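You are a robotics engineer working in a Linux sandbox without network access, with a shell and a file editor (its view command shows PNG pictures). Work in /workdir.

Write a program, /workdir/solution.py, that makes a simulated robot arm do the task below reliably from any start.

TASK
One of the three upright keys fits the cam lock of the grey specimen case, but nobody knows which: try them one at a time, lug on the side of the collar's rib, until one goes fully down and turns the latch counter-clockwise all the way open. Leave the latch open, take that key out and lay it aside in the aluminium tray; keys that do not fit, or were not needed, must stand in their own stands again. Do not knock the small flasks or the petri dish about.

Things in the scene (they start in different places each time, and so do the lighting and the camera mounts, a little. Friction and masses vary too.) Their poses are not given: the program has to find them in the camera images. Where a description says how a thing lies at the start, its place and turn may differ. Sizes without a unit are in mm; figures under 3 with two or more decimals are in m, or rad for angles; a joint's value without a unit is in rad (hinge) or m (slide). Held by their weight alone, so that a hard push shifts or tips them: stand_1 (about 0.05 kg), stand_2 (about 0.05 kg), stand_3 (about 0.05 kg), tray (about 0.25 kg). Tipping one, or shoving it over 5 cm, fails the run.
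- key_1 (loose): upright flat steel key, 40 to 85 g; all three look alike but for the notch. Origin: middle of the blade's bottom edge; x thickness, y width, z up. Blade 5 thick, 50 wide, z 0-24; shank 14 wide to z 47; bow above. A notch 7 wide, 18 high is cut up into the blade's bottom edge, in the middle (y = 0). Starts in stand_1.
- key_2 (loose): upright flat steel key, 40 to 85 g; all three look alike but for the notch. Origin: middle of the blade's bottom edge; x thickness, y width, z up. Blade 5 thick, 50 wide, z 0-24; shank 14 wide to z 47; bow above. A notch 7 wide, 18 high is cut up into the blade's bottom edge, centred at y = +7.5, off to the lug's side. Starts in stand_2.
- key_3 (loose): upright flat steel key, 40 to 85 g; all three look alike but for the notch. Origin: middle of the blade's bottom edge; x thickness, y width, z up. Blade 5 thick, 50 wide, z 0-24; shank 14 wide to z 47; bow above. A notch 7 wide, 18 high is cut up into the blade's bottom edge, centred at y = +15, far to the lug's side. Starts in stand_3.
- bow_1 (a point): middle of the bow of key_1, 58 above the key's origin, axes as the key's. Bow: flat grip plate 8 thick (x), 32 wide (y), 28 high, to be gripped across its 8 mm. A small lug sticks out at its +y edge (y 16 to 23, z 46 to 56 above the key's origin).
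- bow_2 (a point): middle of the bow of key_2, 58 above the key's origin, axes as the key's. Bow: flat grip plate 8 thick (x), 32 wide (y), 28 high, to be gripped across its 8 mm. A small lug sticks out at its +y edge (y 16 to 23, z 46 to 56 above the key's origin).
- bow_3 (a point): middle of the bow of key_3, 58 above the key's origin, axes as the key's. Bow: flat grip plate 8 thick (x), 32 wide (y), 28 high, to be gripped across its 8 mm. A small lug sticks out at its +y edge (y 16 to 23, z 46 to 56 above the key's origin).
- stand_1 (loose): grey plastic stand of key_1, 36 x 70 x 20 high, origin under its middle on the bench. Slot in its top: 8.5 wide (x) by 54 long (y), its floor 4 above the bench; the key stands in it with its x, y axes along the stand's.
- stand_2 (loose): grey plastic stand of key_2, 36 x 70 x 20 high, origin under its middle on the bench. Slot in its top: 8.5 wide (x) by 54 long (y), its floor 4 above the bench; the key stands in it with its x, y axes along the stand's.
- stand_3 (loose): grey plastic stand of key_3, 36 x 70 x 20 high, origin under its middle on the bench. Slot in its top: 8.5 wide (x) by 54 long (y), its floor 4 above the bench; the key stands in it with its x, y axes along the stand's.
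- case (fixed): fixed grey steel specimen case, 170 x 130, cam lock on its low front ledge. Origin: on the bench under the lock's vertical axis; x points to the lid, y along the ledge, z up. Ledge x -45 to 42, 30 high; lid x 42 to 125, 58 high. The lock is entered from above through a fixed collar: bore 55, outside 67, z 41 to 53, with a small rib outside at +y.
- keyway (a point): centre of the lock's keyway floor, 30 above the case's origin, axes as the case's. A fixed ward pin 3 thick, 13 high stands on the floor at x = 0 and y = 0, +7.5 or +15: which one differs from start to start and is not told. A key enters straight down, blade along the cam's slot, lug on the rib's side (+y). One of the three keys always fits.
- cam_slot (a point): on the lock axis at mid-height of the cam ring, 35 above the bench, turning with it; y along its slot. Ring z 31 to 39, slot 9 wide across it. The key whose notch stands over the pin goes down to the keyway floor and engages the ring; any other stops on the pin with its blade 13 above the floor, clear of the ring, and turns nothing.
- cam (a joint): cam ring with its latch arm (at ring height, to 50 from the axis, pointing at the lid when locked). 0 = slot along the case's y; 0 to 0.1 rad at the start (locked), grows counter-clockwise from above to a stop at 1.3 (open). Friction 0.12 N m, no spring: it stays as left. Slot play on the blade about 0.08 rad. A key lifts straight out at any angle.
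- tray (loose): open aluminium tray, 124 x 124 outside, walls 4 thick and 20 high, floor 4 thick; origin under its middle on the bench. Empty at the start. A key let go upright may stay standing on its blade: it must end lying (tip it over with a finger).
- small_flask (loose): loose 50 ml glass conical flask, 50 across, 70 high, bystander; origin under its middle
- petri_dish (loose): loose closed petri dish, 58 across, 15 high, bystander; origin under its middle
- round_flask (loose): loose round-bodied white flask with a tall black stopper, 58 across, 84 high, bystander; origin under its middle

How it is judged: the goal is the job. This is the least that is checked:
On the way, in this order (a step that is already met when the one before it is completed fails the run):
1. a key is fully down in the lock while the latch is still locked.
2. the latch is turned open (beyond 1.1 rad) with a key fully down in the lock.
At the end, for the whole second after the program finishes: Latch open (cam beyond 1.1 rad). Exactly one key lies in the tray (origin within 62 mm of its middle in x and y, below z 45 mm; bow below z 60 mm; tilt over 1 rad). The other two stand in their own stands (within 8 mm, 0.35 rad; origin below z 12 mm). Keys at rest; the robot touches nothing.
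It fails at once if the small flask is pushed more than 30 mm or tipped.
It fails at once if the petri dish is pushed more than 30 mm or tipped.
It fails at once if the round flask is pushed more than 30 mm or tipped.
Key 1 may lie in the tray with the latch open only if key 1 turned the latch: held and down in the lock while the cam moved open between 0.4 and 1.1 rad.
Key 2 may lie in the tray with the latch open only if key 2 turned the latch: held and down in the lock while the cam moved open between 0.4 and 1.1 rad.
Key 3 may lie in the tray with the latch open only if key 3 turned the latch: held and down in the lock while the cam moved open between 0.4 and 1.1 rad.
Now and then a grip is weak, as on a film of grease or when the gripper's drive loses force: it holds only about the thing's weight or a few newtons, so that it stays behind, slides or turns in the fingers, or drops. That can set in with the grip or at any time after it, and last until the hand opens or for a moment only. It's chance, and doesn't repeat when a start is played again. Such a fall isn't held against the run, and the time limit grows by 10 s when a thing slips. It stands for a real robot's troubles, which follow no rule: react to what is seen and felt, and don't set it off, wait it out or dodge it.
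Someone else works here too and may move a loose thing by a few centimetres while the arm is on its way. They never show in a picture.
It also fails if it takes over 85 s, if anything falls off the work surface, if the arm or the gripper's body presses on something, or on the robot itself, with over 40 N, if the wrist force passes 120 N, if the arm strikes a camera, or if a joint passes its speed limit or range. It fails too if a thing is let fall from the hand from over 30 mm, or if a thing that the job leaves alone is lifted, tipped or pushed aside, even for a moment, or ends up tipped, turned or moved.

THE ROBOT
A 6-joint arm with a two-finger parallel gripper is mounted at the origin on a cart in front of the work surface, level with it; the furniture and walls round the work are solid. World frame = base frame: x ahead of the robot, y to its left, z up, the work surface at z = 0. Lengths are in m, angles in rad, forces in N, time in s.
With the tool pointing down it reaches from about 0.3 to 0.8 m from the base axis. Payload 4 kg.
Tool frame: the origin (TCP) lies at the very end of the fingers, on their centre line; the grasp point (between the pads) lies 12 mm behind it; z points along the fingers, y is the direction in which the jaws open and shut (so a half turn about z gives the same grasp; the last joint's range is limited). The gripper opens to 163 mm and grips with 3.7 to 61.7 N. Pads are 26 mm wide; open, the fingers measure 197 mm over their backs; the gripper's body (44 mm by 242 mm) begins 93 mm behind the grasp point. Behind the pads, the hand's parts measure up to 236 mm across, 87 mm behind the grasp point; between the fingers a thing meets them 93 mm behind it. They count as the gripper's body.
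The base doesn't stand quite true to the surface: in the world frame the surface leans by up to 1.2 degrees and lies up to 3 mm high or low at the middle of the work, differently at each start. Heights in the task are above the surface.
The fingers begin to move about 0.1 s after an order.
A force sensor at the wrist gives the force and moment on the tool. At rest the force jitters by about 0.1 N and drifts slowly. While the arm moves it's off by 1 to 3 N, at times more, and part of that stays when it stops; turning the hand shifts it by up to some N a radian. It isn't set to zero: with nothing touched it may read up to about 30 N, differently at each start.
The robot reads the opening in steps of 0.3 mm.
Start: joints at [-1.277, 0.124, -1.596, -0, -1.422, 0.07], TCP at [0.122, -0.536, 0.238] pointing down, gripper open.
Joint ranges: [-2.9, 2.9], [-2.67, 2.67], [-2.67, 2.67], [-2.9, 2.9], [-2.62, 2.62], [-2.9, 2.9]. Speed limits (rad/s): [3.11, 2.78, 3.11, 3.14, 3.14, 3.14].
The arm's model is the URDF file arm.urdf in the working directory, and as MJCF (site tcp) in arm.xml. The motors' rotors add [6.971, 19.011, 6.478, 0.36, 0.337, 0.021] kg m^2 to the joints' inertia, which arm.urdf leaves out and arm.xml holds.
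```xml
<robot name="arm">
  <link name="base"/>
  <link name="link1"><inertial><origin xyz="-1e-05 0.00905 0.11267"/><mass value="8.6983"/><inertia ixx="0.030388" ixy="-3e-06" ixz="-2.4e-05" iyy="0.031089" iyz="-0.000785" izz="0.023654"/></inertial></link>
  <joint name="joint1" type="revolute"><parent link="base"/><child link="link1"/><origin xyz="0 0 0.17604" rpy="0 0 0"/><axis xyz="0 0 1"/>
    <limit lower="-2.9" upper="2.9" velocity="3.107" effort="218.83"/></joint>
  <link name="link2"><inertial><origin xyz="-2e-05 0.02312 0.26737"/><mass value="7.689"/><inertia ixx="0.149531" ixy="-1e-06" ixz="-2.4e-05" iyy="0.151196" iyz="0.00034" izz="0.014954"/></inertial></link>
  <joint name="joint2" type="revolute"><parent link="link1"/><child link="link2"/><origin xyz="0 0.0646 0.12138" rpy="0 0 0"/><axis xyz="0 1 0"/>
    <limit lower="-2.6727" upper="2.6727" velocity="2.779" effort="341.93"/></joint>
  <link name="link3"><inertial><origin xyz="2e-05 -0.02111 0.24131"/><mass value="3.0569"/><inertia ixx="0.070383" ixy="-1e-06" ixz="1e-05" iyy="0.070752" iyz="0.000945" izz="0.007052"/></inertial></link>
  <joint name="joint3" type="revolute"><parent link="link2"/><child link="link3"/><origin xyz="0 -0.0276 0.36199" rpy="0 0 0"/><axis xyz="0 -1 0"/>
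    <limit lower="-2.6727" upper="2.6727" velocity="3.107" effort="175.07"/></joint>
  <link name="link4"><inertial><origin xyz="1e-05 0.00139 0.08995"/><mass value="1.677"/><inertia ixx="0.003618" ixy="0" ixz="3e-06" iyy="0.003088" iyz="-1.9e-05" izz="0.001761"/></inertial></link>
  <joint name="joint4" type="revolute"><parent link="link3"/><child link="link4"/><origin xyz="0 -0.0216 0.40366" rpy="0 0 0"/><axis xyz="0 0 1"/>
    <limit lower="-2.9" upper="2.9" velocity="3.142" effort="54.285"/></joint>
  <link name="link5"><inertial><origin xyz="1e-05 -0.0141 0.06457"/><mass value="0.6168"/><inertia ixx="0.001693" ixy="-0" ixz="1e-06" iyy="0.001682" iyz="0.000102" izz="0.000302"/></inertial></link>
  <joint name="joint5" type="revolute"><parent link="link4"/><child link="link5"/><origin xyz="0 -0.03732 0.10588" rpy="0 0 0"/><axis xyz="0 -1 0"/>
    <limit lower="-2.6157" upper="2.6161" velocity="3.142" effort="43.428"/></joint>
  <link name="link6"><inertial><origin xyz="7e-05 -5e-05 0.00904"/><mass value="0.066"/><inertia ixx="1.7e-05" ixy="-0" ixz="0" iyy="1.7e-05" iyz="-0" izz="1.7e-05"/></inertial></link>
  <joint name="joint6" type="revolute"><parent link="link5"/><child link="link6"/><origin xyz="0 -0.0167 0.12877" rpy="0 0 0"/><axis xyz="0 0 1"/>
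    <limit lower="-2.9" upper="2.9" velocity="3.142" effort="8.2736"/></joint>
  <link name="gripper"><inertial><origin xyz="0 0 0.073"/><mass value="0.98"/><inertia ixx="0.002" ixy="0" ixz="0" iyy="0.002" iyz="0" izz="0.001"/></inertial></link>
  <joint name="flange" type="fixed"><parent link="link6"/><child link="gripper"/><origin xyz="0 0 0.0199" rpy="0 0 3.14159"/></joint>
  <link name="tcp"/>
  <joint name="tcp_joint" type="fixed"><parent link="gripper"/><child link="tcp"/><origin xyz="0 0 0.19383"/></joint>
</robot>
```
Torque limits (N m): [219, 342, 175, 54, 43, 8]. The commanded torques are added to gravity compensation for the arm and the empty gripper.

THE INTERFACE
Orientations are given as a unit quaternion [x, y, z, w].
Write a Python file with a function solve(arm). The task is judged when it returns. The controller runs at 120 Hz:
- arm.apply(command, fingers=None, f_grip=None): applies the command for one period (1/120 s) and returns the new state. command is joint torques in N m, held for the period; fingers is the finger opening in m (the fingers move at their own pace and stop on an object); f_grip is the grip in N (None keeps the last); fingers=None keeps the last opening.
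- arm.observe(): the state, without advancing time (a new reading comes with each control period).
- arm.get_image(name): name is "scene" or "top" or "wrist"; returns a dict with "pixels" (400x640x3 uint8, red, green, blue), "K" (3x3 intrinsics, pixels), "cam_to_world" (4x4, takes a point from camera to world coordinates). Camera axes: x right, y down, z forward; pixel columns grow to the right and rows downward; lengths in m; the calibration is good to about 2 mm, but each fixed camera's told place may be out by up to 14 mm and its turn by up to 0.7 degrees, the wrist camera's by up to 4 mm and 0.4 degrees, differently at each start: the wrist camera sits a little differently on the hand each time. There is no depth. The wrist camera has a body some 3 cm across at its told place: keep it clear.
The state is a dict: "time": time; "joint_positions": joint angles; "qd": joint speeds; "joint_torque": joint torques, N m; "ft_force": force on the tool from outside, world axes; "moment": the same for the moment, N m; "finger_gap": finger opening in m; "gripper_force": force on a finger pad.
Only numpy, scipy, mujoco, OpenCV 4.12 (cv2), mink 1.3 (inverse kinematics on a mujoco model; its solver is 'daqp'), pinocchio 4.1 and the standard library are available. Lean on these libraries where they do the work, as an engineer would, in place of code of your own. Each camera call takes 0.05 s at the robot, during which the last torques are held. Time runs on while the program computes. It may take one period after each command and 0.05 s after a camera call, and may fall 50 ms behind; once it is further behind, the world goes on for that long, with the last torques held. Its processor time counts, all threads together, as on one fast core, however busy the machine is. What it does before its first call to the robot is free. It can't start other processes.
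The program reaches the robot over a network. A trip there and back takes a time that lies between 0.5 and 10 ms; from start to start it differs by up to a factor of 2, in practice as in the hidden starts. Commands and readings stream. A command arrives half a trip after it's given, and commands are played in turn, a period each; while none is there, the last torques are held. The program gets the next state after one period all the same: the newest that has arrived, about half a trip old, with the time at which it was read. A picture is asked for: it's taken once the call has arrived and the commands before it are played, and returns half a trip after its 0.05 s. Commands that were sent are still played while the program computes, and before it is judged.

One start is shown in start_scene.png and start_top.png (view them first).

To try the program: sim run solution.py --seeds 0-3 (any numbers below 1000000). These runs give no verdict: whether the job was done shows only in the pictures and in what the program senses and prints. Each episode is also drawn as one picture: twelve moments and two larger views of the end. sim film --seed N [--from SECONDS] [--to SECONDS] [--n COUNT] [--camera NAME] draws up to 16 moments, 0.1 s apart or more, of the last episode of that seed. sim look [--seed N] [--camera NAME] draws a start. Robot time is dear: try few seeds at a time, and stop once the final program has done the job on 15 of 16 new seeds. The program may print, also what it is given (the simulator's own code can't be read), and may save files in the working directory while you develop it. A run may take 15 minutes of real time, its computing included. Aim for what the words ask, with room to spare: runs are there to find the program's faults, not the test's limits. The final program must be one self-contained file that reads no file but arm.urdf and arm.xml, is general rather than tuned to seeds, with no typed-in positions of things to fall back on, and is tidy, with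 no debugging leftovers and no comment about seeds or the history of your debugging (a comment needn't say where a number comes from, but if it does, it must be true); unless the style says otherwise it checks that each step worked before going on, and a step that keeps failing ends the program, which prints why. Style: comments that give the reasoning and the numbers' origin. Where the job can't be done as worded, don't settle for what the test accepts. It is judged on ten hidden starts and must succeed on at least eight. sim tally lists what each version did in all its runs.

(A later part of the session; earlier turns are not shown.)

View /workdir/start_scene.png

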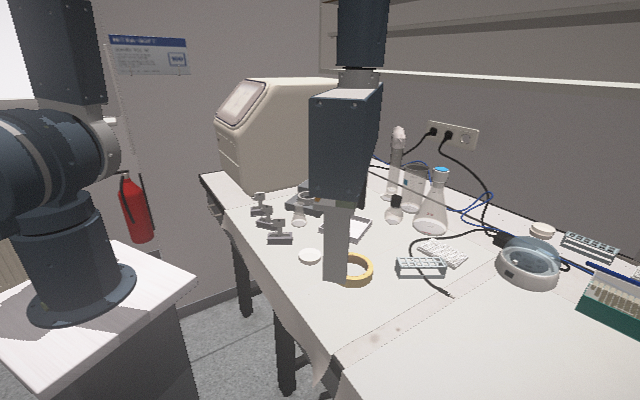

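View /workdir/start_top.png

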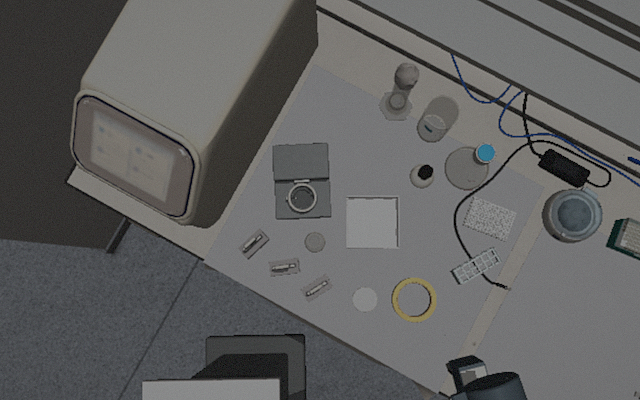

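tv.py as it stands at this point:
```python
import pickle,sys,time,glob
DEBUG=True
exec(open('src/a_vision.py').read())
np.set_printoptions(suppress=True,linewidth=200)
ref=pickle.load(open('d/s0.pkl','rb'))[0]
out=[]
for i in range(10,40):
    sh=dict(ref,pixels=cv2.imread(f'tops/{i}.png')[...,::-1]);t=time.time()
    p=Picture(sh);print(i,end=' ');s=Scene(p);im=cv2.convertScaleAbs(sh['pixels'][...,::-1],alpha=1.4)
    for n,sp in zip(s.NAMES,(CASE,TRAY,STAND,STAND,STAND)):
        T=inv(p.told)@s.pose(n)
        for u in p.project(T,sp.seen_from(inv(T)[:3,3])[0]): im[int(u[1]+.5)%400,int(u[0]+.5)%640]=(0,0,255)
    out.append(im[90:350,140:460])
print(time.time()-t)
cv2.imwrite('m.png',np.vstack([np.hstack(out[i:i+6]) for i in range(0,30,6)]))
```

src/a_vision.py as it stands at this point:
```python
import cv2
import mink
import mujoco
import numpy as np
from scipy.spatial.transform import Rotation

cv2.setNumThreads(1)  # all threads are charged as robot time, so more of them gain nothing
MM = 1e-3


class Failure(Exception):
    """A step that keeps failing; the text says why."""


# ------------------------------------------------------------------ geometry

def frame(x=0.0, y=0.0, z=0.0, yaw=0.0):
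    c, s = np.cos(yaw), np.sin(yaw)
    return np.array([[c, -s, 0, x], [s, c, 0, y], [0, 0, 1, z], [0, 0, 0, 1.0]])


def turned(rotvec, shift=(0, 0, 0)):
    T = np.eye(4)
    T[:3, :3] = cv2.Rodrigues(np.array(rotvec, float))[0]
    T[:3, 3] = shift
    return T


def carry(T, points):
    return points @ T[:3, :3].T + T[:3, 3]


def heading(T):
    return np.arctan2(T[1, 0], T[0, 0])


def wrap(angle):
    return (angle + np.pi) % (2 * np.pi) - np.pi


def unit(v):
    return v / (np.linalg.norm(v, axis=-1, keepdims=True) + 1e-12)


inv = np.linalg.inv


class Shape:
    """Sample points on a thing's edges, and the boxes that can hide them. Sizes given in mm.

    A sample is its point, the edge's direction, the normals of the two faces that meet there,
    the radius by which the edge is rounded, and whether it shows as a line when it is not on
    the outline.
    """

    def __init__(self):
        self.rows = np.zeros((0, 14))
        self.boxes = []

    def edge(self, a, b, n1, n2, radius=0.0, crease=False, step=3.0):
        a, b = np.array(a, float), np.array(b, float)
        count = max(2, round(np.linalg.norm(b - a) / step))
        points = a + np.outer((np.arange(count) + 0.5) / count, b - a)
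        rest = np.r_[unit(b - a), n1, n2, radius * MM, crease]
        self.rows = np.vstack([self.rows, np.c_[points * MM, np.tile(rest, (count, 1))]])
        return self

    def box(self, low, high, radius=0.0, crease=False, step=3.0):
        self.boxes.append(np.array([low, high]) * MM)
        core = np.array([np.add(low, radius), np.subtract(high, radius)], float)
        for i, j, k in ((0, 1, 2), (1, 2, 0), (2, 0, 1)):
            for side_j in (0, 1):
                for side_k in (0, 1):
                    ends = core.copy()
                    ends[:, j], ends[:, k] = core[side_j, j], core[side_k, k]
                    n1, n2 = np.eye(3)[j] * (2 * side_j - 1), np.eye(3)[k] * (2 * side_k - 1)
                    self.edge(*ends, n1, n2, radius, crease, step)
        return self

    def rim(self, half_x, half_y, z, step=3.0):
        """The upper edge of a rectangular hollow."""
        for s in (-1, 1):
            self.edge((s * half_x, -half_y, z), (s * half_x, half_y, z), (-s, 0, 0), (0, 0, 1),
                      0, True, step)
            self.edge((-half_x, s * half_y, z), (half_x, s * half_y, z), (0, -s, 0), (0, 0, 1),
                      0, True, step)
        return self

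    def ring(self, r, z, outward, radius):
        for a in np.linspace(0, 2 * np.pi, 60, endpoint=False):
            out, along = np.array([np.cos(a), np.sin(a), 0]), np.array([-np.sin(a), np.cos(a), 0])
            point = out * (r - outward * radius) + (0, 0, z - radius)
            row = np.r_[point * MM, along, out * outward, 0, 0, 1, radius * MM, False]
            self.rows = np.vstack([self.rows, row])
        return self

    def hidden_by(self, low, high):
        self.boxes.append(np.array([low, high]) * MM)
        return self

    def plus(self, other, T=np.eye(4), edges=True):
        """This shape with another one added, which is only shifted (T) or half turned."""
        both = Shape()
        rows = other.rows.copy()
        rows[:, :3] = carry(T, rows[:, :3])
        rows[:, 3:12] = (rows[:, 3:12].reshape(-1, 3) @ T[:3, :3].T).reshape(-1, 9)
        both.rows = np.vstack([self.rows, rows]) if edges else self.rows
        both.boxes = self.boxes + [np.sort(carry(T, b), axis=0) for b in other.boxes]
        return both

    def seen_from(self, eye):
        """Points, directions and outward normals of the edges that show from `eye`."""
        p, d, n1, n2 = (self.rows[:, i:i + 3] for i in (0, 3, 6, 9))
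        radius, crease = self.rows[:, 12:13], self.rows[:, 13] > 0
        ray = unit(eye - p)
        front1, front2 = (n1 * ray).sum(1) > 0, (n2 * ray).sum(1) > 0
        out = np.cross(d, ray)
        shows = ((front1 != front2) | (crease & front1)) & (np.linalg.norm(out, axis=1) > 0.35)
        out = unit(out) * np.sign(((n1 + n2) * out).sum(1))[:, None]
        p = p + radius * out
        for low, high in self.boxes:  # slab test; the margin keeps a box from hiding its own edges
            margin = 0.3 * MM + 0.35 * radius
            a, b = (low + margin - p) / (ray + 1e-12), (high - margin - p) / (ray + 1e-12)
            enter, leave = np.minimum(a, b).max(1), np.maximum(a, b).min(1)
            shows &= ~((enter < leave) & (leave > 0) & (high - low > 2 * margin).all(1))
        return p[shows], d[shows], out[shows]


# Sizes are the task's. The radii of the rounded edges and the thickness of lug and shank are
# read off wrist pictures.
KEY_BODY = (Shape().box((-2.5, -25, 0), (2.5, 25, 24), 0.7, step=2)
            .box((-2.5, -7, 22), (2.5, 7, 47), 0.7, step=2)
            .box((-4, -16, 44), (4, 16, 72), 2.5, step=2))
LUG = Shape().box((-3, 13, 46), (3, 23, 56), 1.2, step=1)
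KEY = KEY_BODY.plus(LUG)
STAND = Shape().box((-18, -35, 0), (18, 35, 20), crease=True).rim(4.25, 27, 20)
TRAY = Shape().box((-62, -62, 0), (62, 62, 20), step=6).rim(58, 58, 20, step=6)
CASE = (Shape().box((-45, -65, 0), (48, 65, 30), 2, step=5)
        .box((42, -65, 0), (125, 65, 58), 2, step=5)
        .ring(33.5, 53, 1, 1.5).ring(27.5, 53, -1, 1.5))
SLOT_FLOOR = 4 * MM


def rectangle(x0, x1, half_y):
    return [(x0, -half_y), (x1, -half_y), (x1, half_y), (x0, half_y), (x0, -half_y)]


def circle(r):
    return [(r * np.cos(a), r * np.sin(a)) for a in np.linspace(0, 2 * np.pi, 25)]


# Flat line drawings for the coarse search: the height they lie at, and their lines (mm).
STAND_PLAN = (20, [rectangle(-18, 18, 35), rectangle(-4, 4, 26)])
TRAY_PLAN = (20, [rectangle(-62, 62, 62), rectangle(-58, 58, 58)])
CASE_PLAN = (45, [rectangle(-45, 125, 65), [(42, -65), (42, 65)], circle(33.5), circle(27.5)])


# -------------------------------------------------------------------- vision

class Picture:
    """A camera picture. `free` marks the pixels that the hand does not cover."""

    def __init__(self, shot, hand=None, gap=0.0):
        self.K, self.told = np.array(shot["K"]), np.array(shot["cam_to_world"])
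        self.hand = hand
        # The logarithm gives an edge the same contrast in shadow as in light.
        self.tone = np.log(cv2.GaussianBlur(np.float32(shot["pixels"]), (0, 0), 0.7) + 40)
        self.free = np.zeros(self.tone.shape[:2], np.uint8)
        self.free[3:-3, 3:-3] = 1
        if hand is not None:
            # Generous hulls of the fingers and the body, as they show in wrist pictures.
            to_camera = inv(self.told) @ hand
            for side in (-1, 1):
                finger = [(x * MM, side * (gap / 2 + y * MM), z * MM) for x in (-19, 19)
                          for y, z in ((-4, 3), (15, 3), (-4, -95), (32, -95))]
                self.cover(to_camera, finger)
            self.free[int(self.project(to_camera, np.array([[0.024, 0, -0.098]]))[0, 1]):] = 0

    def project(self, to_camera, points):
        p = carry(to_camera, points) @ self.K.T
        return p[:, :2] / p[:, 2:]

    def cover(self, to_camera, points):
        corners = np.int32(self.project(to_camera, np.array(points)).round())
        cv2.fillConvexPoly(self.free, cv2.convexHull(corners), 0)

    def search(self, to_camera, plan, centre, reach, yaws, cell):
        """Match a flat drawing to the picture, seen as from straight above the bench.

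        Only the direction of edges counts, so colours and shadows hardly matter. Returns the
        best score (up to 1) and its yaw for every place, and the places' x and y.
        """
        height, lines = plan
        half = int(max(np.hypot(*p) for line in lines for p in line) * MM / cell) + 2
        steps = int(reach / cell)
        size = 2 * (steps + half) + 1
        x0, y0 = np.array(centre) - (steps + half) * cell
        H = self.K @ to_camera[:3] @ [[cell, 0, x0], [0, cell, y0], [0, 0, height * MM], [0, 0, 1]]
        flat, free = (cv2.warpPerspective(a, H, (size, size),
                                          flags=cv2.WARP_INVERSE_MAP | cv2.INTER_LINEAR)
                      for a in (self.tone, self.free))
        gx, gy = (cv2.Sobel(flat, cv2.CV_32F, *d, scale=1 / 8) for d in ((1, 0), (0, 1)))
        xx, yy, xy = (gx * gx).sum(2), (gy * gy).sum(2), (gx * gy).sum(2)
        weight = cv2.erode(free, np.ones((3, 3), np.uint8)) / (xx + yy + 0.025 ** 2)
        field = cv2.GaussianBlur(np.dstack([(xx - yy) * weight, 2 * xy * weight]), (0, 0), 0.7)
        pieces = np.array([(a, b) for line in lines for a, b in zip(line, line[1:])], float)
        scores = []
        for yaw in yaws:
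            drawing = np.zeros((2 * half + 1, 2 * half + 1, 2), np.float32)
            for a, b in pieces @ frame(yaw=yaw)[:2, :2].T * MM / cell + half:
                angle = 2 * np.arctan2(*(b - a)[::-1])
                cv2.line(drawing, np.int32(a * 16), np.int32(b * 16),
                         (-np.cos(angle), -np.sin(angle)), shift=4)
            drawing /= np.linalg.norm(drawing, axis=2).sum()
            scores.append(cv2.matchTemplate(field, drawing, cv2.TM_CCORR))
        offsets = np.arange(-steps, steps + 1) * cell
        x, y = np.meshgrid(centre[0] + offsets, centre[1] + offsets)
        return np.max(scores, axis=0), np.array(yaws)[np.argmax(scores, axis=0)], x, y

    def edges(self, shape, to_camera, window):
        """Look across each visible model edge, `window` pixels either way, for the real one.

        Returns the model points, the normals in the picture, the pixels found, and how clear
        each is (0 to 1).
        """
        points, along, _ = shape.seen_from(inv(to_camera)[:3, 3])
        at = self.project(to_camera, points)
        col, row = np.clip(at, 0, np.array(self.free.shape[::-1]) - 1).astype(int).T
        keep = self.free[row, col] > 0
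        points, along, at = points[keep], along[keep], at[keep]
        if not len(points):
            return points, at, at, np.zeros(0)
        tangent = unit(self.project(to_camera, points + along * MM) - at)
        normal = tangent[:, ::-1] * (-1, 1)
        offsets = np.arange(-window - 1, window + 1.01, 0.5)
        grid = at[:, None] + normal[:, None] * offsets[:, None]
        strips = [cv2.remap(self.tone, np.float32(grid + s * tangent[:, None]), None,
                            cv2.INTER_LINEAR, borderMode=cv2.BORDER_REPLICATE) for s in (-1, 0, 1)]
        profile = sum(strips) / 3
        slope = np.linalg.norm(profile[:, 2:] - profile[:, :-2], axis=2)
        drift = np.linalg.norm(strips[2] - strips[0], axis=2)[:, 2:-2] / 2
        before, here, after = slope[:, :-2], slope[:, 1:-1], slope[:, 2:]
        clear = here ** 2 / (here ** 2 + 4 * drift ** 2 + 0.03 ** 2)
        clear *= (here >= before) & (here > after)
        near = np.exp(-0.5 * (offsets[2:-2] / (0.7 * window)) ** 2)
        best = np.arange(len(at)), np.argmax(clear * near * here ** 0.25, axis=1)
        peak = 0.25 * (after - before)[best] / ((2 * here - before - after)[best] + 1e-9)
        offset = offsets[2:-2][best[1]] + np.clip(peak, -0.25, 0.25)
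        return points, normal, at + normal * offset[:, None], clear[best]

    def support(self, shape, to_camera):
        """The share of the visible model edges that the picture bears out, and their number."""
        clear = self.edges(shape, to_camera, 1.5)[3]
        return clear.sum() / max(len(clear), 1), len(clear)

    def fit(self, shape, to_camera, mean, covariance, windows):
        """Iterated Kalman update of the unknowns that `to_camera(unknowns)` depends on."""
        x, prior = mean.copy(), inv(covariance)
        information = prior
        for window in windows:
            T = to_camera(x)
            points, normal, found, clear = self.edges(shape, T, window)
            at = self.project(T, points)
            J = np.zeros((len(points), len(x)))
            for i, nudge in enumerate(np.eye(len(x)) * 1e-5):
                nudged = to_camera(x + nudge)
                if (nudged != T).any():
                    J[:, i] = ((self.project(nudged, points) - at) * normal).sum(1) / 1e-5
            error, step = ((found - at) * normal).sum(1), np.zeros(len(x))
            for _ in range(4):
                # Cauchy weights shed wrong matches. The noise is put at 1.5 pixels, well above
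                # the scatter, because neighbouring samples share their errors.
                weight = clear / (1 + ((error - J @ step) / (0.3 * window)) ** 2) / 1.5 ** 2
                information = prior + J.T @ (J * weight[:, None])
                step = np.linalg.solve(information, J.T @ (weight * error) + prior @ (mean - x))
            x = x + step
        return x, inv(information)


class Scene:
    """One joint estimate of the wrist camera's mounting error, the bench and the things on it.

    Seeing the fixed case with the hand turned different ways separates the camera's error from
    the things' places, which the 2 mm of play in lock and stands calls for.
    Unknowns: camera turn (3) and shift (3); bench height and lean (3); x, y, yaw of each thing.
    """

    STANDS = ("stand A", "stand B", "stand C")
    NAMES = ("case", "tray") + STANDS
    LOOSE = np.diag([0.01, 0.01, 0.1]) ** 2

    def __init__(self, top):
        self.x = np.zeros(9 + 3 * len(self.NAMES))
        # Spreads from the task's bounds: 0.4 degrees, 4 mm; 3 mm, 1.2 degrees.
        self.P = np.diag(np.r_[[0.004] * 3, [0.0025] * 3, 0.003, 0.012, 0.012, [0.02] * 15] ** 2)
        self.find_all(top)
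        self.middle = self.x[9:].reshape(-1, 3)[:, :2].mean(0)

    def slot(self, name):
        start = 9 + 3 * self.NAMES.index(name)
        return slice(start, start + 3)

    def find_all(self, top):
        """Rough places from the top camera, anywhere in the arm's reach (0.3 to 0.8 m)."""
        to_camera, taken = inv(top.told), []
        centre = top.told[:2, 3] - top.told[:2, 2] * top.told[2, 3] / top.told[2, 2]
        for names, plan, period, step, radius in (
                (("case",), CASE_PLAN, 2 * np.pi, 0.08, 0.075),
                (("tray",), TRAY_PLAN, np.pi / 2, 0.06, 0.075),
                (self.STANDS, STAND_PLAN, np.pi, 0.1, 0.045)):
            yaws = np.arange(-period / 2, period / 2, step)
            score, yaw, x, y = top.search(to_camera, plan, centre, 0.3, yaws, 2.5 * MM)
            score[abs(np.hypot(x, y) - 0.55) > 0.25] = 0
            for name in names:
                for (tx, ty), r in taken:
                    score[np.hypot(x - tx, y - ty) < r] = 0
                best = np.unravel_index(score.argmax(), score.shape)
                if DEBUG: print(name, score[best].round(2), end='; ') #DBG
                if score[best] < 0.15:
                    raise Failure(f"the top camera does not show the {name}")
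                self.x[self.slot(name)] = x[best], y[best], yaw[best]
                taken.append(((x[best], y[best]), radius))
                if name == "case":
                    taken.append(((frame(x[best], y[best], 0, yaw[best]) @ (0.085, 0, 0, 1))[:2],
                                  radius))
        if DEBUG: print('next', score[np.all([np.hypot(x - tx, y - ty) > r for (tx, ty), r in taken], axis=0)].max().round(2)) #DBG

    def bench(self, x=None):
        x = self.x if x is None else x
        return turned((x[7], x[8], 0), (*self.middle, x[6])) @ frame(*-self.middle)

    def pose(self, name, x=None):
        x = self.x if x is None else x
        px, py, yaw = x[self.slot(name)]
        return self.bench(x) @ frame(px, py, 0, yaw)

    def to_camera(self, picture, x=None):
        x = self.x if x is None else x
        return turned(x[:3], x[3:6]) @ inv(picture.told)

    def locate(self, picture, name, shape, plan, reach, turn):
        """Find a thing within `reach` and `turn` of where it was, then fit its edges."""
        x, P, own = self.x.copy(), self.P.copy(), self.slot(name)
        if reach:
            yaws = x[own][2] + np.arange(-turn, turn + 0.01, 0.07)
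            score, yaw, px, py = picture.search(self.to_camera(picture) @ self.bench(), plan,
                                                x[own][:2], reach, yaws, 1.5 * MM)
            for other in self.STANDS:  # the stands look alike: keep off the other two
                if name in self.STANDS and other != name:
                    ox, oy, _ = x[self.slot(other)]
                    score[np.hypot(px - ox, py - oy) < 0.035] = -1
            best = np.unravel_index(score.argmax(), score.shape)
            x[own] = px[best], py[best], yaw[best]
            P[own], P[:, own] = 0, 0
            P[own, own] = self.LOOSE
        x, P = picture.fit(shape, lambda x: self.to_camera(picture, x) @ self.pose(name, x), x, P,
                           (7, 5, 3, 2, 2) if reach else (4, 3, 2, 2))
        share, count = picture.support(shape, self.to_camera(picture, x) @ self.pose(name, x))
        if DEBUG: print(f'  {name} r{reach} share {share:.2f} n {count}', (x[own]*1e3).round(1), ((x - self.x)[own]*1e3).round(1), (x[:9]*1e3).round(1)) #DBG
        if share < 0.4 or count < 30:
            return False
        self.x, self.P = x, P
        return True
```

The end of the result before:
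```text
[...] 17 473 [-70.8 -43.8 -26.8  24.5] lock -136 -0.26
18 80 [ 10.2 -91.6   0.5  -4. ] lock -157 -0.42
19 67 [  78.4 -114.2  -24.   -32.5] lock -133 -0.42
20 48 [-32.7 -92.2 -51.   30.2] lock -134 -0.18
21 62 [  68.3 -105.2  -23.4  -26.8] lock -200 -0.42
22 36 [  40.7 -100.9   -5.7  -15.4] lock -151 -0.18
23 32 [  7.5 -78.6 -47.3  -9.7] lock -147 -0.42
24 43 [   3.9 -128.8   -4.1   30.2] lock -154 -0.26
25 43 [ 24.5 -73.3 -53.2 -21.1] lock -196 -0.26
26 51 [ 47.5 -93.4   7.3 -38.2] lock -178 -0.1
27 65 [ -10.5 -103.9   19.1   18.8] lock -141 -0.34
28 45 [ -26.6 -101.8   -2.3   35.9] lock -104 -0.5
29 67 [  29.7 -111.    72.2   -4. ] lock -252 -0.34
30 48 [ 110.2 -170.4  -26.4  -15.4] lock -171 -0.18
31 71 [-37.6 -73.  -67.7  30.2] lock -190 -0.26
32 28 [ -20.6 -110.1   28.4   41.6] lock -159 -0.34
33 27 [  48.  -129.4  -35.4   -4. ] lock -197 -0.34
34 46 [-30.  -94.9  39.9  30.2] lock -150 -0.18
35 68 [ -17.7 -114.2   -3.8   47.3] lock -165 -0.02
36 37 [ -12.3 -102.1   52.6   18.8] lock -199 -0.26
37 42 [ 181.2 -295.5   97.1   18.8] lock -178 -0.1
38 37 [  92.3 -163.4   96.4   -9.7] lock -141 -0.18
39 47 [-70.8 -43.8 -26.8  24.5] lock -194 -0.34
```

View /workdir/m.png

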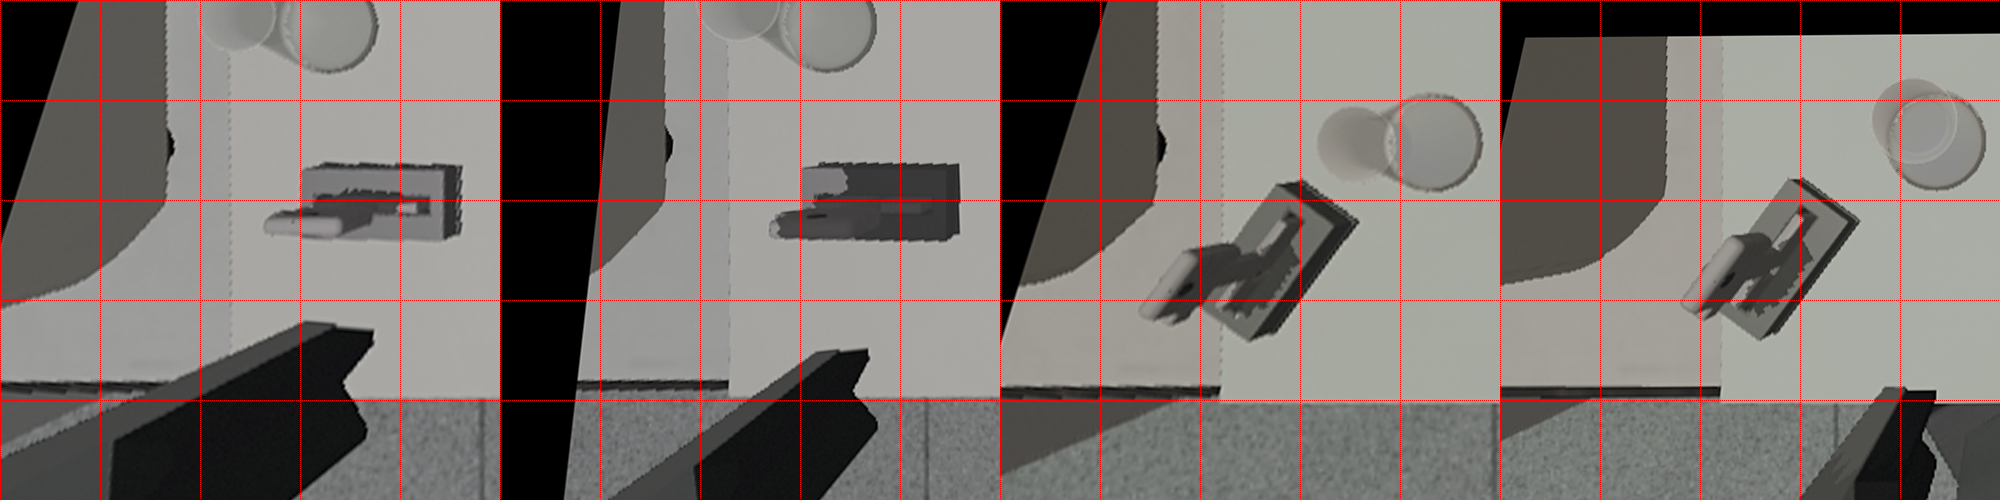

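```bash
cd /workdir; python - <<'E'
s=open('src/a_vision.py').read()
i=s.index('    def fit(self, shape'); 
s=s[:i]+'''
def fit(sightings, mean, spread, windows):
    """Move the unknowns from `mean` until model edges lie on picture edges.

    A sighting is (picture, shape, to_camera), the last a function of the unknowns. `spread` is
    how far each unknown is expected to be off. Edges are matched anew in each narrower window.
    """
    x, prior = np.array(mean, float), np.diag(1 / np.square(spread))
    for window in windows:
        J, error, clear = [], [], []
        for picture, shape, to_camera in sightings:
            T = to_camera(x)
            points, normal, found, quality = picture.edges(shape, T, window)
            at = picture.project(T, points)
            J.append(np.column_stack([
                ((picture.project(to_camera(x + nudge), points) - at) * normal).sum(1) / 1e-5
                for nudge in np.eye(len(x)) * 1e-5]))
            error.append(((found - at) * normal).sum(1))
            clear.append(quality)
        J, error, clear = map(np.concatenate, (J, error, clear))
        step = np.zeros(len(x))
        for _ in range(5):  # reweighted Gauss-Newton; the Cauchy weights shed wrong matches
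            weighted = J.T * clear / (1 + ((error - J @ step) / (0.3 * window)) ** 2)
            step = np.linalg.solve(prior + weighted @ J, weighted @ error + prior @ (mean - x))
        x = x + step
    return x


class Scene:
    """The wrist camera's mounting error, the bench's plane, and x, y, yaw of each thing."""

    STANDS = ("stand A", "stand B", "stand C")

    def __init__(self, top):
        self.mount = np.eye(4)
        self.bench = np.eye(4)
        self.places = {}
        to_camera, taken = inv(top.told), []
        centre = top.told[:2, 3] - top.told[:2, 2] * top.told[2, 3] / top.told[2, 2]
        for names, plan, period, step, cell, radius in (
                (("case",), CASE_PLAN, 2 * np.pi, 0.1, 4 * MM, 0.075),
                (("tray",), TRAY_PLAN, np.pi / 2, 0.06, 2.5 * MM, 0.075),
                (self.STANDS, STAND_PLAN, np.pi, 0.13, 2.5 * MM, 0.045)):
            yaws = np.arange(-period / 2, period / 2, step)
            score, yaw, x, y = top.search(to_camera, plan, centre, 0.3, yaws, cell)
            score[abs(np.hypot(x, y) - 0.55) > 0.27] = 0  # out of the arm's reach
            score[analyser_distance(np.dstack([x, y, 0 * x])) <= 0] = 0
            for name in names:
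                for (tx, ty), r in taken:
                    score[np.hypot(x - tx, y - ty) < r] = 0
                best = np.unravel_index(score.argmax(), score.shape)
                if DEBUG: print(name, score[best].round(2), end='; ') #DBG
                if score[best] < 0.2:
                    raise Failure(f"the top camera does not show the {name}")
                self.places[name] = np.array([x[best], y[best], yaw[best]])
                taken.append(((x[best], y[best]), radius))
                if name == "case":  # its origin is off centre: cover the lid too
                    taken.append(((self.pose(name) @ (0.085, 0, 0, 1))[:2], radius))
        if DEBUG: print('next', score[np.all([np.hypot(x - tx, y - ty) > r for (tx, ty), r in taken], axis=0)].max().round(2)) #DBG

    def on_bench(self, place):
        return self.bench @ frame(place[0], place[1], 0, place[2])

    def pose(self, name):
        return self.on_bench(self.places[name])

    def to_camera(self, picture):
        return self.mount @ inv(picture.told)

    def in_view(self, picture, name):
        col, row = picture.project(self.to_camera(picture), self.pose(name)[None, :3, 3])[0]
        height, width = picture.free.shape
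        return (25 < col < width - 25 and 25 < row < height - 25
                and picture.free[int(row), int(col)])

    def locate(self, picture, name, shape, plan, reach=0.055, turn=0.49):
        """Find a thing near where it was and fit its edges. False if it does not show."""
        to_camera, place = self.to_camera(picture), self.places[name]
        yaws = place[2] + np.arange(-turn, turn + 0.01, 0.07)
        score, yaw, x, y = picture.search(to_camera @ self.bench, plan, place[:2], reach, yaws,
                                          1.5 * MM)
        for other in self.STANDS:  # the stands look alike: keep off the others
            if name in self.STANDS and other != name:
                score[np.hypot(x - self.places[other][0], y - self.places[other][1]) < 0.035] = -1
        best = np.unravel_index(score.argmax(), score.shape)
        results = []
        for start in (place, (x[best], y[best], yaw[best])):
            found = fit([(picture, shape, lambda p: to_camera @ self.on_bench(p))], start,
                        (0.02, 0.02, 0.3), (7, 5, 3, 2))
            results.append((*picture.support(shape, to_camera @ self.on_bench(found)), found))
        share, count, found = max(results, key=lambda result: result[0])
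        if DEBUG: print(f'  {name} share {share:.2f} n {count} score {score[best]:.2f}', (found*1e3).round(1), ((found - place)*1e3).round(1)) #DBG
        if share < 0.45 or count < 40:
            return False
        self.places[name] = found
        return True

    def calibrate(self, sightings):
        """Fit camera mount, bench plane and places together to (picture, name, shape) triples.

        Seeing the same things with the hand turned different ways separates the camera's error
        from their places, which the 2 mm of play in lock and stands calls for.
        """
        names = sorted({name for _, name, _ in sightings})
        middle = np.mean([self.places[name][:2] for name in names], axis=0)

        @functools.lru_cache(64)
        def mount_and_bench(*x):
            return turned(x[:3], x[3:6]), turned((*x[7:9], 0), (*middle, x[6])) @ frame(*-middle)

        def to_camera(from_world, own, x):
            mount, bench = mount_and_bench(*x[:9])
            return mount @ from_world @ bench @ frame(x[own], x[own + 1], 0, x[own + 2])

        # Spreads from the task's bounds: camera 0.4 degrees and 4 mm, bench 3 mm and 1.2 degrees.
        spread = [0.004] * 3 + [0.002] * 3 + [0.002, 0.012, 0.012] + [0.02, 0.02, 0.3] * len(names)
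        mean = np.concatenate([np.zeros(9)] + [self.places[name] for name in names])
        x = fit([(picture, shape,
                  functools.partial(to_camera, inv(picture.told), 9 + 3 * names.index(name)))
                 for picture, name, shape in sightings], mean, spread, (10, 8, 6, 4, 3, 2, 2))
        self.mount, self.bench = mount_and_bench(*x[:9])
        self.places.update(zip(names, x[9:].reshape(-1, 3)))
        if DEBUG: print('calib', (x[:9]*1e3).round(1), [(n[-1], round(p.support(s, self.to_camera(p) @ self.pose(n))[0], 2)) for p, n, s in sightings]) #DBG
'''
s=s.replace('import cv2\n','import functools\nimport itertools\n\nimport cv2\n',1)
s=s.replace('''inv = np.linalg.inv
''','''inv = np.linalg.inv

# The one piece of furniture that the hand can meet is the tall analyser beside the work. This
# is a keep-out zone only: its front corner on the bench, x along its side, y into it. The side
# was felt with the hand's body and the front read off wrist pictures.
ANALYSER = frame(0.478, -0.005, 0, np.radians(-29.8))


def analyser_distance(points):
    """How far points (bench coordinates) are from the analyser; negative inside."""
    outside = -carry(inv(ANALYSER), points)[..., :2]
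    return np.where((outside > 0).all(-1), np.linalg.norm(outside, axis=-1), outside.max(-1))
''')
open('src/a_vision.py','w').write(s)
E
cat > src/b_robot.py <<'E'


# --------------------------------------------------------------------- robot

DT = 1 / 120
# Joint friction, Coulomb (N m) and viscous (N m s), fitted to logged torques. Joint 4 hardly
# moved in that log and takes joint 5's values.
COULOMB = np.array([8.0, 9.6, 6.8, 1.28, 1.28, 0.26])
VISCOUS = np.array([8.5, 10.0, 5.2, 0.6, 0.6, 0.22])
CREEP = np.array([0.006, 0.005, 0.006, 0.02, 0.02, 0.04])  # rad/s at which Coulomb is all fed
BANDWIDTH = 22.0  # rad/s: leaves phase margin for one period plus 10 ms of network delay


def difference(A, B):
    """Shift and turn (rotation vector) that take pose B to pose A, in world axes."""
    return np.r_[A[:3, 3] - B[:3, 3], Rotation.from_matrix(A[:3, :3] @ B[:3, :3].T).as_rotvec()]


def displaced(T, twist):
    moved = turned(twist[3:]) @ T
    moved[:3, 3] = T[:3, 3] + twist[:3]
    return moved


class Robot:
    """Computed-torque control of the hand's pose, with moves that stop on touch."""

    def __init__(self, arm, model):
        self.arm, self.model, self.data = arm, model, mujoco.MjData(model)
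        self.opening, self.grip = None, None
        self.integral, self.twist = np.zeros(6), np.zeros(6)
        self.read(arm.observe())
        self.target = self.hand.copy()
        self.wrench = self.raw_wrench()

    def raw_wrench(self):
        return np.r_[self.state["ft_force"], self.state["moment"]]

    def read(self, state):
        self.state, self.gap, self.time = state, state["finger_gap"], state["time"]
        self.data.qpos[:], self.data.qvel[:] = state["joint_positions"], state["qd"]
        mujoco.mj_forward(self.model, self.data)
        self.hand = np.eye(4)
        self.hand[:3, :3] = self.data.site_xmat[0].reshape(3, 3)
        self.hand[:3, 3] = self.data.site_xpos[0]

    def step(self, target):
        twist = difference(target, self.target) / DT
        J = np.zeros((6, 6))
        mujoco.mj_jacSite(self.model, self.data, J[:3], J[3:], 0)
        wanted = np.c_[difference(self.target, self.hand), twist, (twist - self.twist) / DT]
        error, speed, acceleration = np.linalg.solve(J, wanted).T
        self.target, self.twist = target, twist
        spring, rest = np.zeros(6), np.zeros(6)
        mujoco.mj_mulM(self.model, self.data, spring, BANDWIDTH ** 2 * error)
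        mujoco.mj_mulM(self.model, self.data, rest,
                       acceleration + 1.6 * BANDWIDTH * (speed - self.data.qvel))
        self.integral = np.clip(self.integral + 4 * DT * spring, -0.6 * COULOMB, 0.6 * COULOMB)
        # The error enters the friction term so that a joint does not stick short of its goal.
        friction = VISCOUS * speed + 0.85 * COULOMB * np.clip((speed + 10 * error) / CREEP, -1, 1)
        torque = spring + rest + self.integral + friction + self.data.qfrc_bias
        self.read(self.arm.apply(torque, fingers=self.opening, f_grip=self.grip))
        self.wrench += 0.5 * (self.raw_wrench() - self.wrench)
        if DEBUG: LOG.append(np.r_[self.time, self.hand[:3, 3], heading(self.hand), self.raw_wrench(), self.gap, self.state["gripper_force"], difference(self.target, self.hand), self.data.qpos]) #DBG

    def wait(self, seconds):
        for _ in range(round(seconds / DT)):
            self.step(self.target)

    def follow(self, path, seconds, stop=None, steady=False):
        """Run along path(0..1); True if `stop(change of wrench)` ended it early.

        The pace is minimum-jerk, or steady with short ramps for feeling one's way.
        """
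        u = np.linspace(0, 1, max(2, int(seconds / DT)) + 1)[1:-1]
        pace = np.minimum(np.minimum(u, 1 - u) * seconds / 0.1, 1) if steady else (u - u * u) ** 2
        before = self.wrench.copy()
        for share in np.cumsum(pace) / pace.sum():
            self.step(path(share))
            if stop and stop(self.wrench - before):
                self.target = self.hand.copy()
                self.wait(0.05)
                return True
        return False

    def fingers(self, opening, grip=None):
        """Order an opening and wait until the fingers are there, or rest on something."""
        self.opening, self.grip = opening, grip
        self.wait(0.2)  # they start 0.1 s after the order
        for _ in range(30):
            before = self.gap
            self.wait(0.05)
            if abs(self.gap - before) < 0.4 * MM:
                break

    def look(self):
        """A wrist picture at rest. Joint friction holds the arm while the picture is worked on."""
        self.wait(0.08)
        self.arm.apply(np.zeros(6))
        shot = self.arm.get_image("wrist")
        self.read(self.arm.observe())
        if DEBUG: PICS.append(dict(shot, T=self.hand.copy(), gap=self.gap, time=self.time)) #DBG
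        return Picture(shot, self.hand, self.gap)
E
cat > src/c_job.py <<'E'


# ----------------------------------------------------------------------- job

GRIP = 45.0  # N: holds a key against the 20 N or so with which it may touch down
OPEN = 36 * MM  # clears the bow by 14 mm a side and keeps the fingers off the neighbours
GRASP_HEIGHT = 54 * MM  # on the key: the pads then cover the whole height of the bow
CARRY_HEIGHT = 92 * MM  # of the blade's edge: above the tallest bystander (84 mm)
KEYWAY_FLOOR, RING_TOP, PIN_TOP, COLLAR_TOP = 30 * MM, 39 * MM, 43 * MM, 53 * MM
MARGIN = 8 * MM  # kept between hand and analyser
DOWN = np.diag([1.0, -1, -1, 1])
STOCKED_STAND = STAND.plus(KEY_BODY, frame(z=SLOT_FLOOR))
# Points on the hand's body, the camera's body and the wrist, in the tool frame.
HAND_POINTS = MM * np.array(
    [(x, y, z) for x in (-22, 22) for y in np.linspace(-121, 121, 13) for z in (-99, -194)]
    + [(x, y, z) for x in (57, 87) for y in (-15, 25) for z in (-158, -188)]
    + [(r * np.cos(a), r * np.sin(a), z) for a in np.arange(12) * np.pi / 6
       for r, z in ((50, -200), (60, -300))])


def grasp(pitch=0.0):
    """The hand's pose in the key's frame, leaning by `pitch` in the key's own plane.

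    The camera is on the side away from the lug: only that way round can joint 6 make the whole
    turn in the lock.
    """
    return (frame(z=GRASP_HEIGHT) @ turned((pitch, 0, 0)) @ frame(yaw=-np.pi / 2) @ DOWN
            @ frame(z=12 * MM))


def pushed(limit):
    return lambda change: np.linalg.norm(change[:3]) > limit


class Job:
    def __init__(self, arm, model):
        self.robot = Robot(arm, model)
        shots = [arm.get_image("top") for _ in range(3)]  # averaged, as this camera is noisy
        if DEBUG: PICS.append(dict(shots[0], time=0)) #DBG
        self.scene = Scene(Picture(dict(shots[0], pixels=np.mean([s["pixels"] for s in shots], 0))))
        self.lug = dict.fromkeys(Scene.STANDS, 0.0)
        self.held = grasp()

    def say(self, text):
        print(f"{self.robot.time:5.1f} s  {text}")

    # ---- moving

    def clearance(self, hand):
        return analyser_distance(carry(inv(self.scene.bench) @ hand, HAND_POINTS)).min()

    def travel(self, goal, stop=None):
        """Move freely, swinging wide of the analyser if the straight way is too tight."""
        robot, start = self.robot, self.robot.target
        twist = difference(goal, start)
        swing = wrap(np.arctan2(goal[1, 3], goal[0, 3]) - np.arctan2(start[1, 3], start[0, 3]))
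        if abs(robot.data.qpos[5] + swing - twist[5]) > np.pi:  # joint 6 must go the long way
            twist[3:] -= 2 * np.pi * unit(twist[3:])
        if abs(robot.data.qpos[5] + swing - twist[5]) > 2.85:
            raise Failure("joint 6 cannot turn the hand as far as needed")
        least = min(MARGIN, self.clearance(start), self.clearance(goal)) - MM
        for bulge in (0, 0.02, 0.04, 0.07, 0.1, 0.14):
            aside = np.r_[-bulge * ANALYSER[:3, 1], 0, 0, 0]

            def path(u):
                return displaced(start, twist * u + aside * 4 * u * (1 - u))

            if all(self.clearance(path(u)) > least for u in np.linspace(0, 1, 16)):
                break
        # Minimum jerk peaks at 1.875 times the mean speed and 5.8 d/T^2: this keeps to
        # 0.6 m/s, 2 m/s^2, 8 rad/s^2, and 2.4 of the wrist joints' 3.14 rad/s.
        length = np.linalg.norm(twist[:3]) + 2 * bulge
        angle = max(np.linalg.norm(twist[3:]), abs(swing - twist[5]))
        seconds = max(0.2, length / 0.32, np.sqrt(2.9 * length), angle / 1.28, np.sqrt(0.7 * angle))
        stopped = robot.follow(path, seconds, stop or pushed(20))
        if stopped and not stop:
            raise Failure("the hand ran into something")
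        return stopped

    def feel(self, shift, speed=0.025, force=5.0):
        """Creep along `shift` until something is touched; True if so."""
        start = self.robot.target
        self.robot.wait(0.05)
        return self.robot.follow(lambda u: displaced(start, np.r_[shift * u, 0, 0, 0]),
                                 np.linalg.norm(shift) / speed + 0.1, pushed(force), steady=True)

    def key_height(self, base):
        """Height of the held key's blade edge in the frame `base`."""
        return (inv(base) @ self.robot.hand @ inv(self.held))[2, 3]

    def above(self, key):
        """The key pose `key`, drawn out along its own axis to carrying height."""
        return key @ frame(z=CARRY_HEIGHT - (inv(self.scene.bench) @ key)[2, 3])

    # ---- seeing

    def weigh_lug(self, picture, name):
        """Add up which end of the bow shows the lug's edges better."""
        key = self.scene.to_camera(picture) @ self.scene.pose(name) @ frame(z=SLOT_FLOOR)
        lug = LUG.plus(KEY_BODY, edges=False)
        (here, n1), (there, n2) = (picture.support(lug, key @ frame(yaw=a)) for a in (0, np.pi))
        if min(n1, n2) >= 10:
            self.lug[name] += here - there
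        if DEBUG: print(f'   lug {name} {here:.2f}/{n1} {there:.2f}/{n2}') #DBG

    def survey(self):
        """Three wrist views over stands and case, from different sides, fitted together."""
        scene, sightings = self.scene, []
        self.robot.opening = 0.163  # wide open, the fingers hide least
        stands = np.mean([scene.places[name][:2] for name in Scene.STANDS], axis=0)
        case = scene.places["case"]
        for share, height, turn in ((0.15, 0.2, 0.1), (0.55, 0.18, -1.1), (0.6, 0.15, -2.1)):
            view = frame(*(stands + share * (case[:2] - stands)), height, case[2] + turn) @ DOWN
            while self.clearance(view) < 4 * MARGIN:
                view[:3, 3] -= 0.01 * ANALYSER[:3, 1]
            self.travel(view)
            picture = self.robot.look()
            for name in ("case",) + Scene.STANDS:
                shape, plan = (CASE, CASE_PLAN) if name == "case" else (STOCKED_STAND, STAND_PLAN)
                before = scene.places[name]
                if scene.in_view(picture, name) and scene.locate(picture, name, shape, plan,
                                                                 turn=0.21):
                    if name != "case" and np.linalg.norm((scene.places[name] - before)[:2]) > 0.014:
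                        sightings = [s for s in sightings if s[1] != name]  # it has been moved
                    sightings.append((picture, name, shape))
        self.robot.opening = OPEN
        if sum(name == "case" for _, name, _ in sightings) < 1:
            raise Failure("the wrist camera does not show the case")
        scene.calibrate(sightings)
        for picture, name, _ in sightings:
            if name != "case":
                self.weigh_lug(picture, name)
        for name in Scene.STANDS:
            if self.lug[name] < 0:
                scene.places[name] += (0, 0, np.pi)
        if DEBUG: print(self.lug) #DBG

    # ---- the steps

    def plan_grasp(self, key):
        """The least awkward grasp that clears the analyser: (cost, key pose once held, pitch).

        The hand may lean in the key's plane, which disturbs nothing; lean the key within the
        slot's play; or, as a last resort, close askew, which turns the light stand on the spot.
        """
        options = sorted((abs(pitch) + 2 * abs(roll) + 4 * abs(twist), pitch, roll, twist)
                         for pitch in (0, 0.2, 0.4, 0.6) for roll in (0, -0.06, -0.12)
                         for twist in (0, -0.15, -0.3, -0.45))
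        for cost, pitch, roll, twist in options:
            gripped = key @ frame(z=8 * MM, yaw=twist) @ turned((0, roll, 0)) @ frame(z=-8 * MM)
            if min(self.clearance(k @ grasp(pitch)) for k in (gripped, self.above(gripped))) > MARGIN:
                break
        else:
            cost = np.inf
        return cost, gripped, pitch

    def in_stand(self, name):
        return self.scene.pose(name) @ frame(z=SLOT_FLOOR)

    def hover(self, name, shape, plan, pose):
        """Go to pose() over a loose thing and find it anew, until it stays where expected."""
        for _ in range(4):
            self.travel(pose())
            before = self.scene.places[name]
            picture = self.robot.look()
            if (self.scene.locate(picture, name, shape, plan)
                    and np.linalg.norm((self.scene.places[name] - before)[:2]) < 0.008):
                return picture
        raise Failure(f"the {name} cannot be found")

    def pick(self, name):
        robot = self.robot
        robot.opening = OPEN

        def over():
            _, key, pitch = self.plan_grasp(self.in_stand(name))
            return self.above(key) @ frame(z=-0.02) @ grasp(pitch)

        picture = self.hover(name, STOCKED_STAND, STAND_PLAN, over)
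        cost, key, pitch = self.plan_grasp(self.in_stand(name))
        self.say(f"pick {name} cost {cost} pitch {pitch}")
        self.held = grasp(pitch)
        self.travel(key @ self.held)
        robot.look()
        robot.fingers(0, GRIP)
        robot.look()
        self.travel(key @ frame(z=0.008) @ self.held)
        robot.look()
        self.travel(self.above(key) @ self.held)
        robot.look()
        self.say(f"gap {robot.gap}")

    def try_key(self):
        robot, case = self.robot, self.scene.pose("case")
        self.travel(self.above(case @ frame(yaw=0.05)) @ self.held)
        picture = robot.look()
        if DEBUG: old = self.scene.places["case"]; self.scene.locate(picture, "case", CASE, CASE_PLAN, .01, .07); self.scene.places["case"] = old #DBG
        self.travel(case @ frame(z=COLLAR_TOP + 4 * MM, yaw=0.05) @ self.held)
        touched = self.feel(-case[:3, 2] * 0.032)
        height = self.key_height(case)
        robot.look()
        self.say(f"touched {touched} at {height / MM:.1f}")
        return height < 0.035

    def withdraw(self):
        self.travel(self.above(self.robot.target @ inv(self.held)) @ self.held)

    def put_back(self, name):
        robot = self.robot
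        self.hover(name, STAND, STAND_PLAN, lambda: self.above(self.in_stand(name)) @ self.held)
        stand = self.scene.pose(name)
        self.travel(stand @ frame(z=0.026) @ self.held)
        touched = self.feel(-stand[:3, 2] * 0.026)
        self.say(f"stand touched {touched} at {self.key_height(stand) / MM:.1f}")
        robot.look()
        robot.fingers(OPEN)
        self.withdraw()
        self.scene.locate(robot.look(), name, STOCKED_STAND, STAND_PLAN)

    def turn(self):
        robot, case = self.robot, self.scene.pose("case")
        height = self.key_height(case) + MM

        def hand(angle):
            return case @ frame(z=height, yaw=angle) @ self.held

        def blocked(change):
            return abs(change[5]) > 0.5 or np.linalg.norm(change[:3]) > 20

        self.travel(hand(0.05))
        self.say(f"clearance {min(self.clearance(hand(a)) for a in np.linspace(0, 1.45, 20))}")
        robot.follow(lambda u: hand(0.05 + 1.2 * u), 1.2, blocked)
        hit = robot.follow(lambda u: hand(1.25 + 0.25 * u), 0.6, blocked, steady=True)
        angle = heading(inv(case) @ robot.hand @ inv(self.held))
        self.say(f"stop {hit} at {angle:.3f}")
        robot.look()
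        self.travel(hand(angle - 0.08))

    def lay_aside(self):
        robot = self.robot

        def spot():
            place = self.scene.places["tray"]
            return self.scene.on_bench((*place[:2], np.arctan2(place[1], place[0]) + np.pi / 2)) @ frame(-0.036, 0, 0.004)

        self.hover("tray", TRAY, TRAY_PLAN, lambda: self.above(spot()) @ self.held)
        key = spot()
        self.travel(key @ frame(z=0.008) @ self.held)
        touched = self.feel(-key[:3, 2] * 0.014)
        self.say(f"tray touched {touched} at {self.key_height(key) / MM:.1f}")
        robot.fingers(0.03)
        self.travel(key @ frame(0.025, 0, -0.008) @ self.held)
        self.travel(key @ frame(0.06, 0, -0.008) @ self.held)
        self.travel(self.above(key) @ self.held)
        robot.look()

    def run(self):
        self.survey()
        self.say("surveyed")
        for name in sorted(Scene.STANDS, key=lambda n: self.plan_grasp(self.in_stand(n))[0]):
            self.pick(name)
            if self.try_key():
                self.turn()
                self.withdraw()
                self.lay_aside()
                return
            self.withdraw()
            self.put_back(name)


def solve(arm):
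    model = mujoco.MjModel.from_xml_path("arm.xml")
    model.opt.gravity[:] = 0  # the robot compensates gravity itself
    model.opt.disableflags |= mujoco.mjtDisableBit.mjDSBL_CONSTRAINT
    try:
        Job(arm, model).run()
    except Failure as failure:
        print(f"Stopped: {failure}")
    finally: #DBG
        import pickle, time; f = f"d/r{int(time.time() * 10) % 10**7}.pkl"; pickle.dump((PICS, np.array(LOG)), open(f, "wb")); print(f) #DBG
E
cat > build.sh <<'E'
( echo "DEBUG=True; LOG=[]; PICS=[]"; cat src/a_vision.py src/b_robot.py src/c_job.py ) > dev.py
cat src/0_head.py src/a_vision.py src/b_robot.py src/c_job.py | grep -v '#DBG' > solution.py
E
echo '"""x"""' > src/0_head.py; sh build.sh; sim run dev.py --seeds 3
```

```text
seed 3: ran (26.97 s, 0.8 s of it while the program computed)
  peaks (forces smoothed over 0.04 s; joint_speed as a share of its limit): {'wrist_N': 7.14, 'joint_speed': 0.76}; upsets: ['tray was moved 25 mm at 1.4 s']
  printed:
    case 0.64; tray 0.49; stand A 0.61; stand B 0.61; stand C 0.54; next 0.29
      stand A share 0.69 n 224 score 0.56 [ 467.3 -102.1 -517.2] [-1.5 14.1 13.6]
      stand B share 0.70 n 223 score 0.60 [ 342.3 -317.4 -610.9] [ -1.4  13.9 -80.1]
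      stand C share 0.70 n 200 score 0.65 [ 387.5 -237.9  967.3] [  1.3  15.9 -61.9]
      case share 0.92 n 202 score 0.59 [ 605.8 -248.1 -177. ] [ -1.   13.7 -35.4]
      stand B share 0.66 n 240 score 0.54 [ 345.1 -319.4 -590.3] [ 2.8 -2.1 20.6]
      stand C share 0.80 n 180 score 0.59 [ 389.2 -240.7  975.6] [ 1.7 -2.8  8.4]
      case share 0.89 n 128 score 0.39 [ 606.7 -249.8 -170.3] [ 1.  -1.6  6.7]
      stand A share 0.72 n 137 score 0.34 [ 469.3 -105.  -523.2] [ 2.  -2.8 -6. ]
      stand C share 0.71 n 159 score 0.61 [ 388.5 -242.6  977.2] [-0.7 -1.9  1.5]
    calib [ -2.5  -4.4   1.1   0.2  -0.7   3.9  -3.9   2.9 -23.8] [('A', np.float32(0.72)), ('B', np.float32(0.75)), ('C', np.float32(0.77)), ('e', np.float32(0.92)), ('B', np.float32(0.75)), ('C', np.float32(0.81)), ('e', np.float32(0.92)), ('A', np.float32(0.72)), ('C', np.float32(0.84))]
       lug stand A 0.84/18 0.22/26
       lug stand B 0.73/26 0.07/17
       lug stand C 0.79/18 0.30/18
       lug stand B 0.81/26 0.06/21
       lug stand C 0.94/12 0.67/26
       lug stand A 0.94/6 0.00/0
       lug stand C 0.00/0 0.61/18
    {'stand A': np.float32(0.6200141), 'stand B': np.float32(1.4168948), 'stand C': np.float32(0.7626748)}
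      4.3 s  surveyed
      stand A share 0.87 n 149 score 0.66 [ 469.9 -103.6 -537.1] [ 1.6 -3.  -9. ]
      5.3 s  pick stand A cost 0 pitch 0
      7.3 s  gap 0.007925
      case share 0.90 n 133 score 0.39 [ 605.7 -249.  -178.8] [-1.  -0.3 -0.9]
      9.6 s  touched True at 37.0
      stand A share 0.75 n 89 score 0.40 [ 469.6 -103.5 -538.3] [-0.3  0.  -1.2]
     11.9 s  stand touched True at 13.4
      stand A share 0.87 n 145 score 0.71 [ 470.5 -102.6 -550. ] [  1.    0.9 -11.7]
      stand B share 0.81 n 154 score 0.62 [ 342.6 -320.  -593.7] [ 3.   0.6 -4.8]
     14.1 s  pick stand B cost 0 pitch 0
     16.1 s  gap 0.007925
      case share 0.90 n 133 score 0.40 [ 605.7 -249.  -181.1] [-1.  -0.3 -3.2]
     18.9 s  touched True at 29.4
     19.1 s  clearance 0.024541079761852214
     20.7 s  stop True at 1.403
      tray share 0.62 n 99 score 0.41 [ 522.4 -412.6  115.2] [-8.8 28.7  0.6]
      tray share 0.82 n 110 score 0.42 [ 521.7 -405.2  114.5] [-0.8  7.4 -0.7]
     24.0 s  tray touched True at -3.7
    d/r2186309.pkl
seed 3 drawn, picture: /workdir/pics/film_8_3.png
1 run
```

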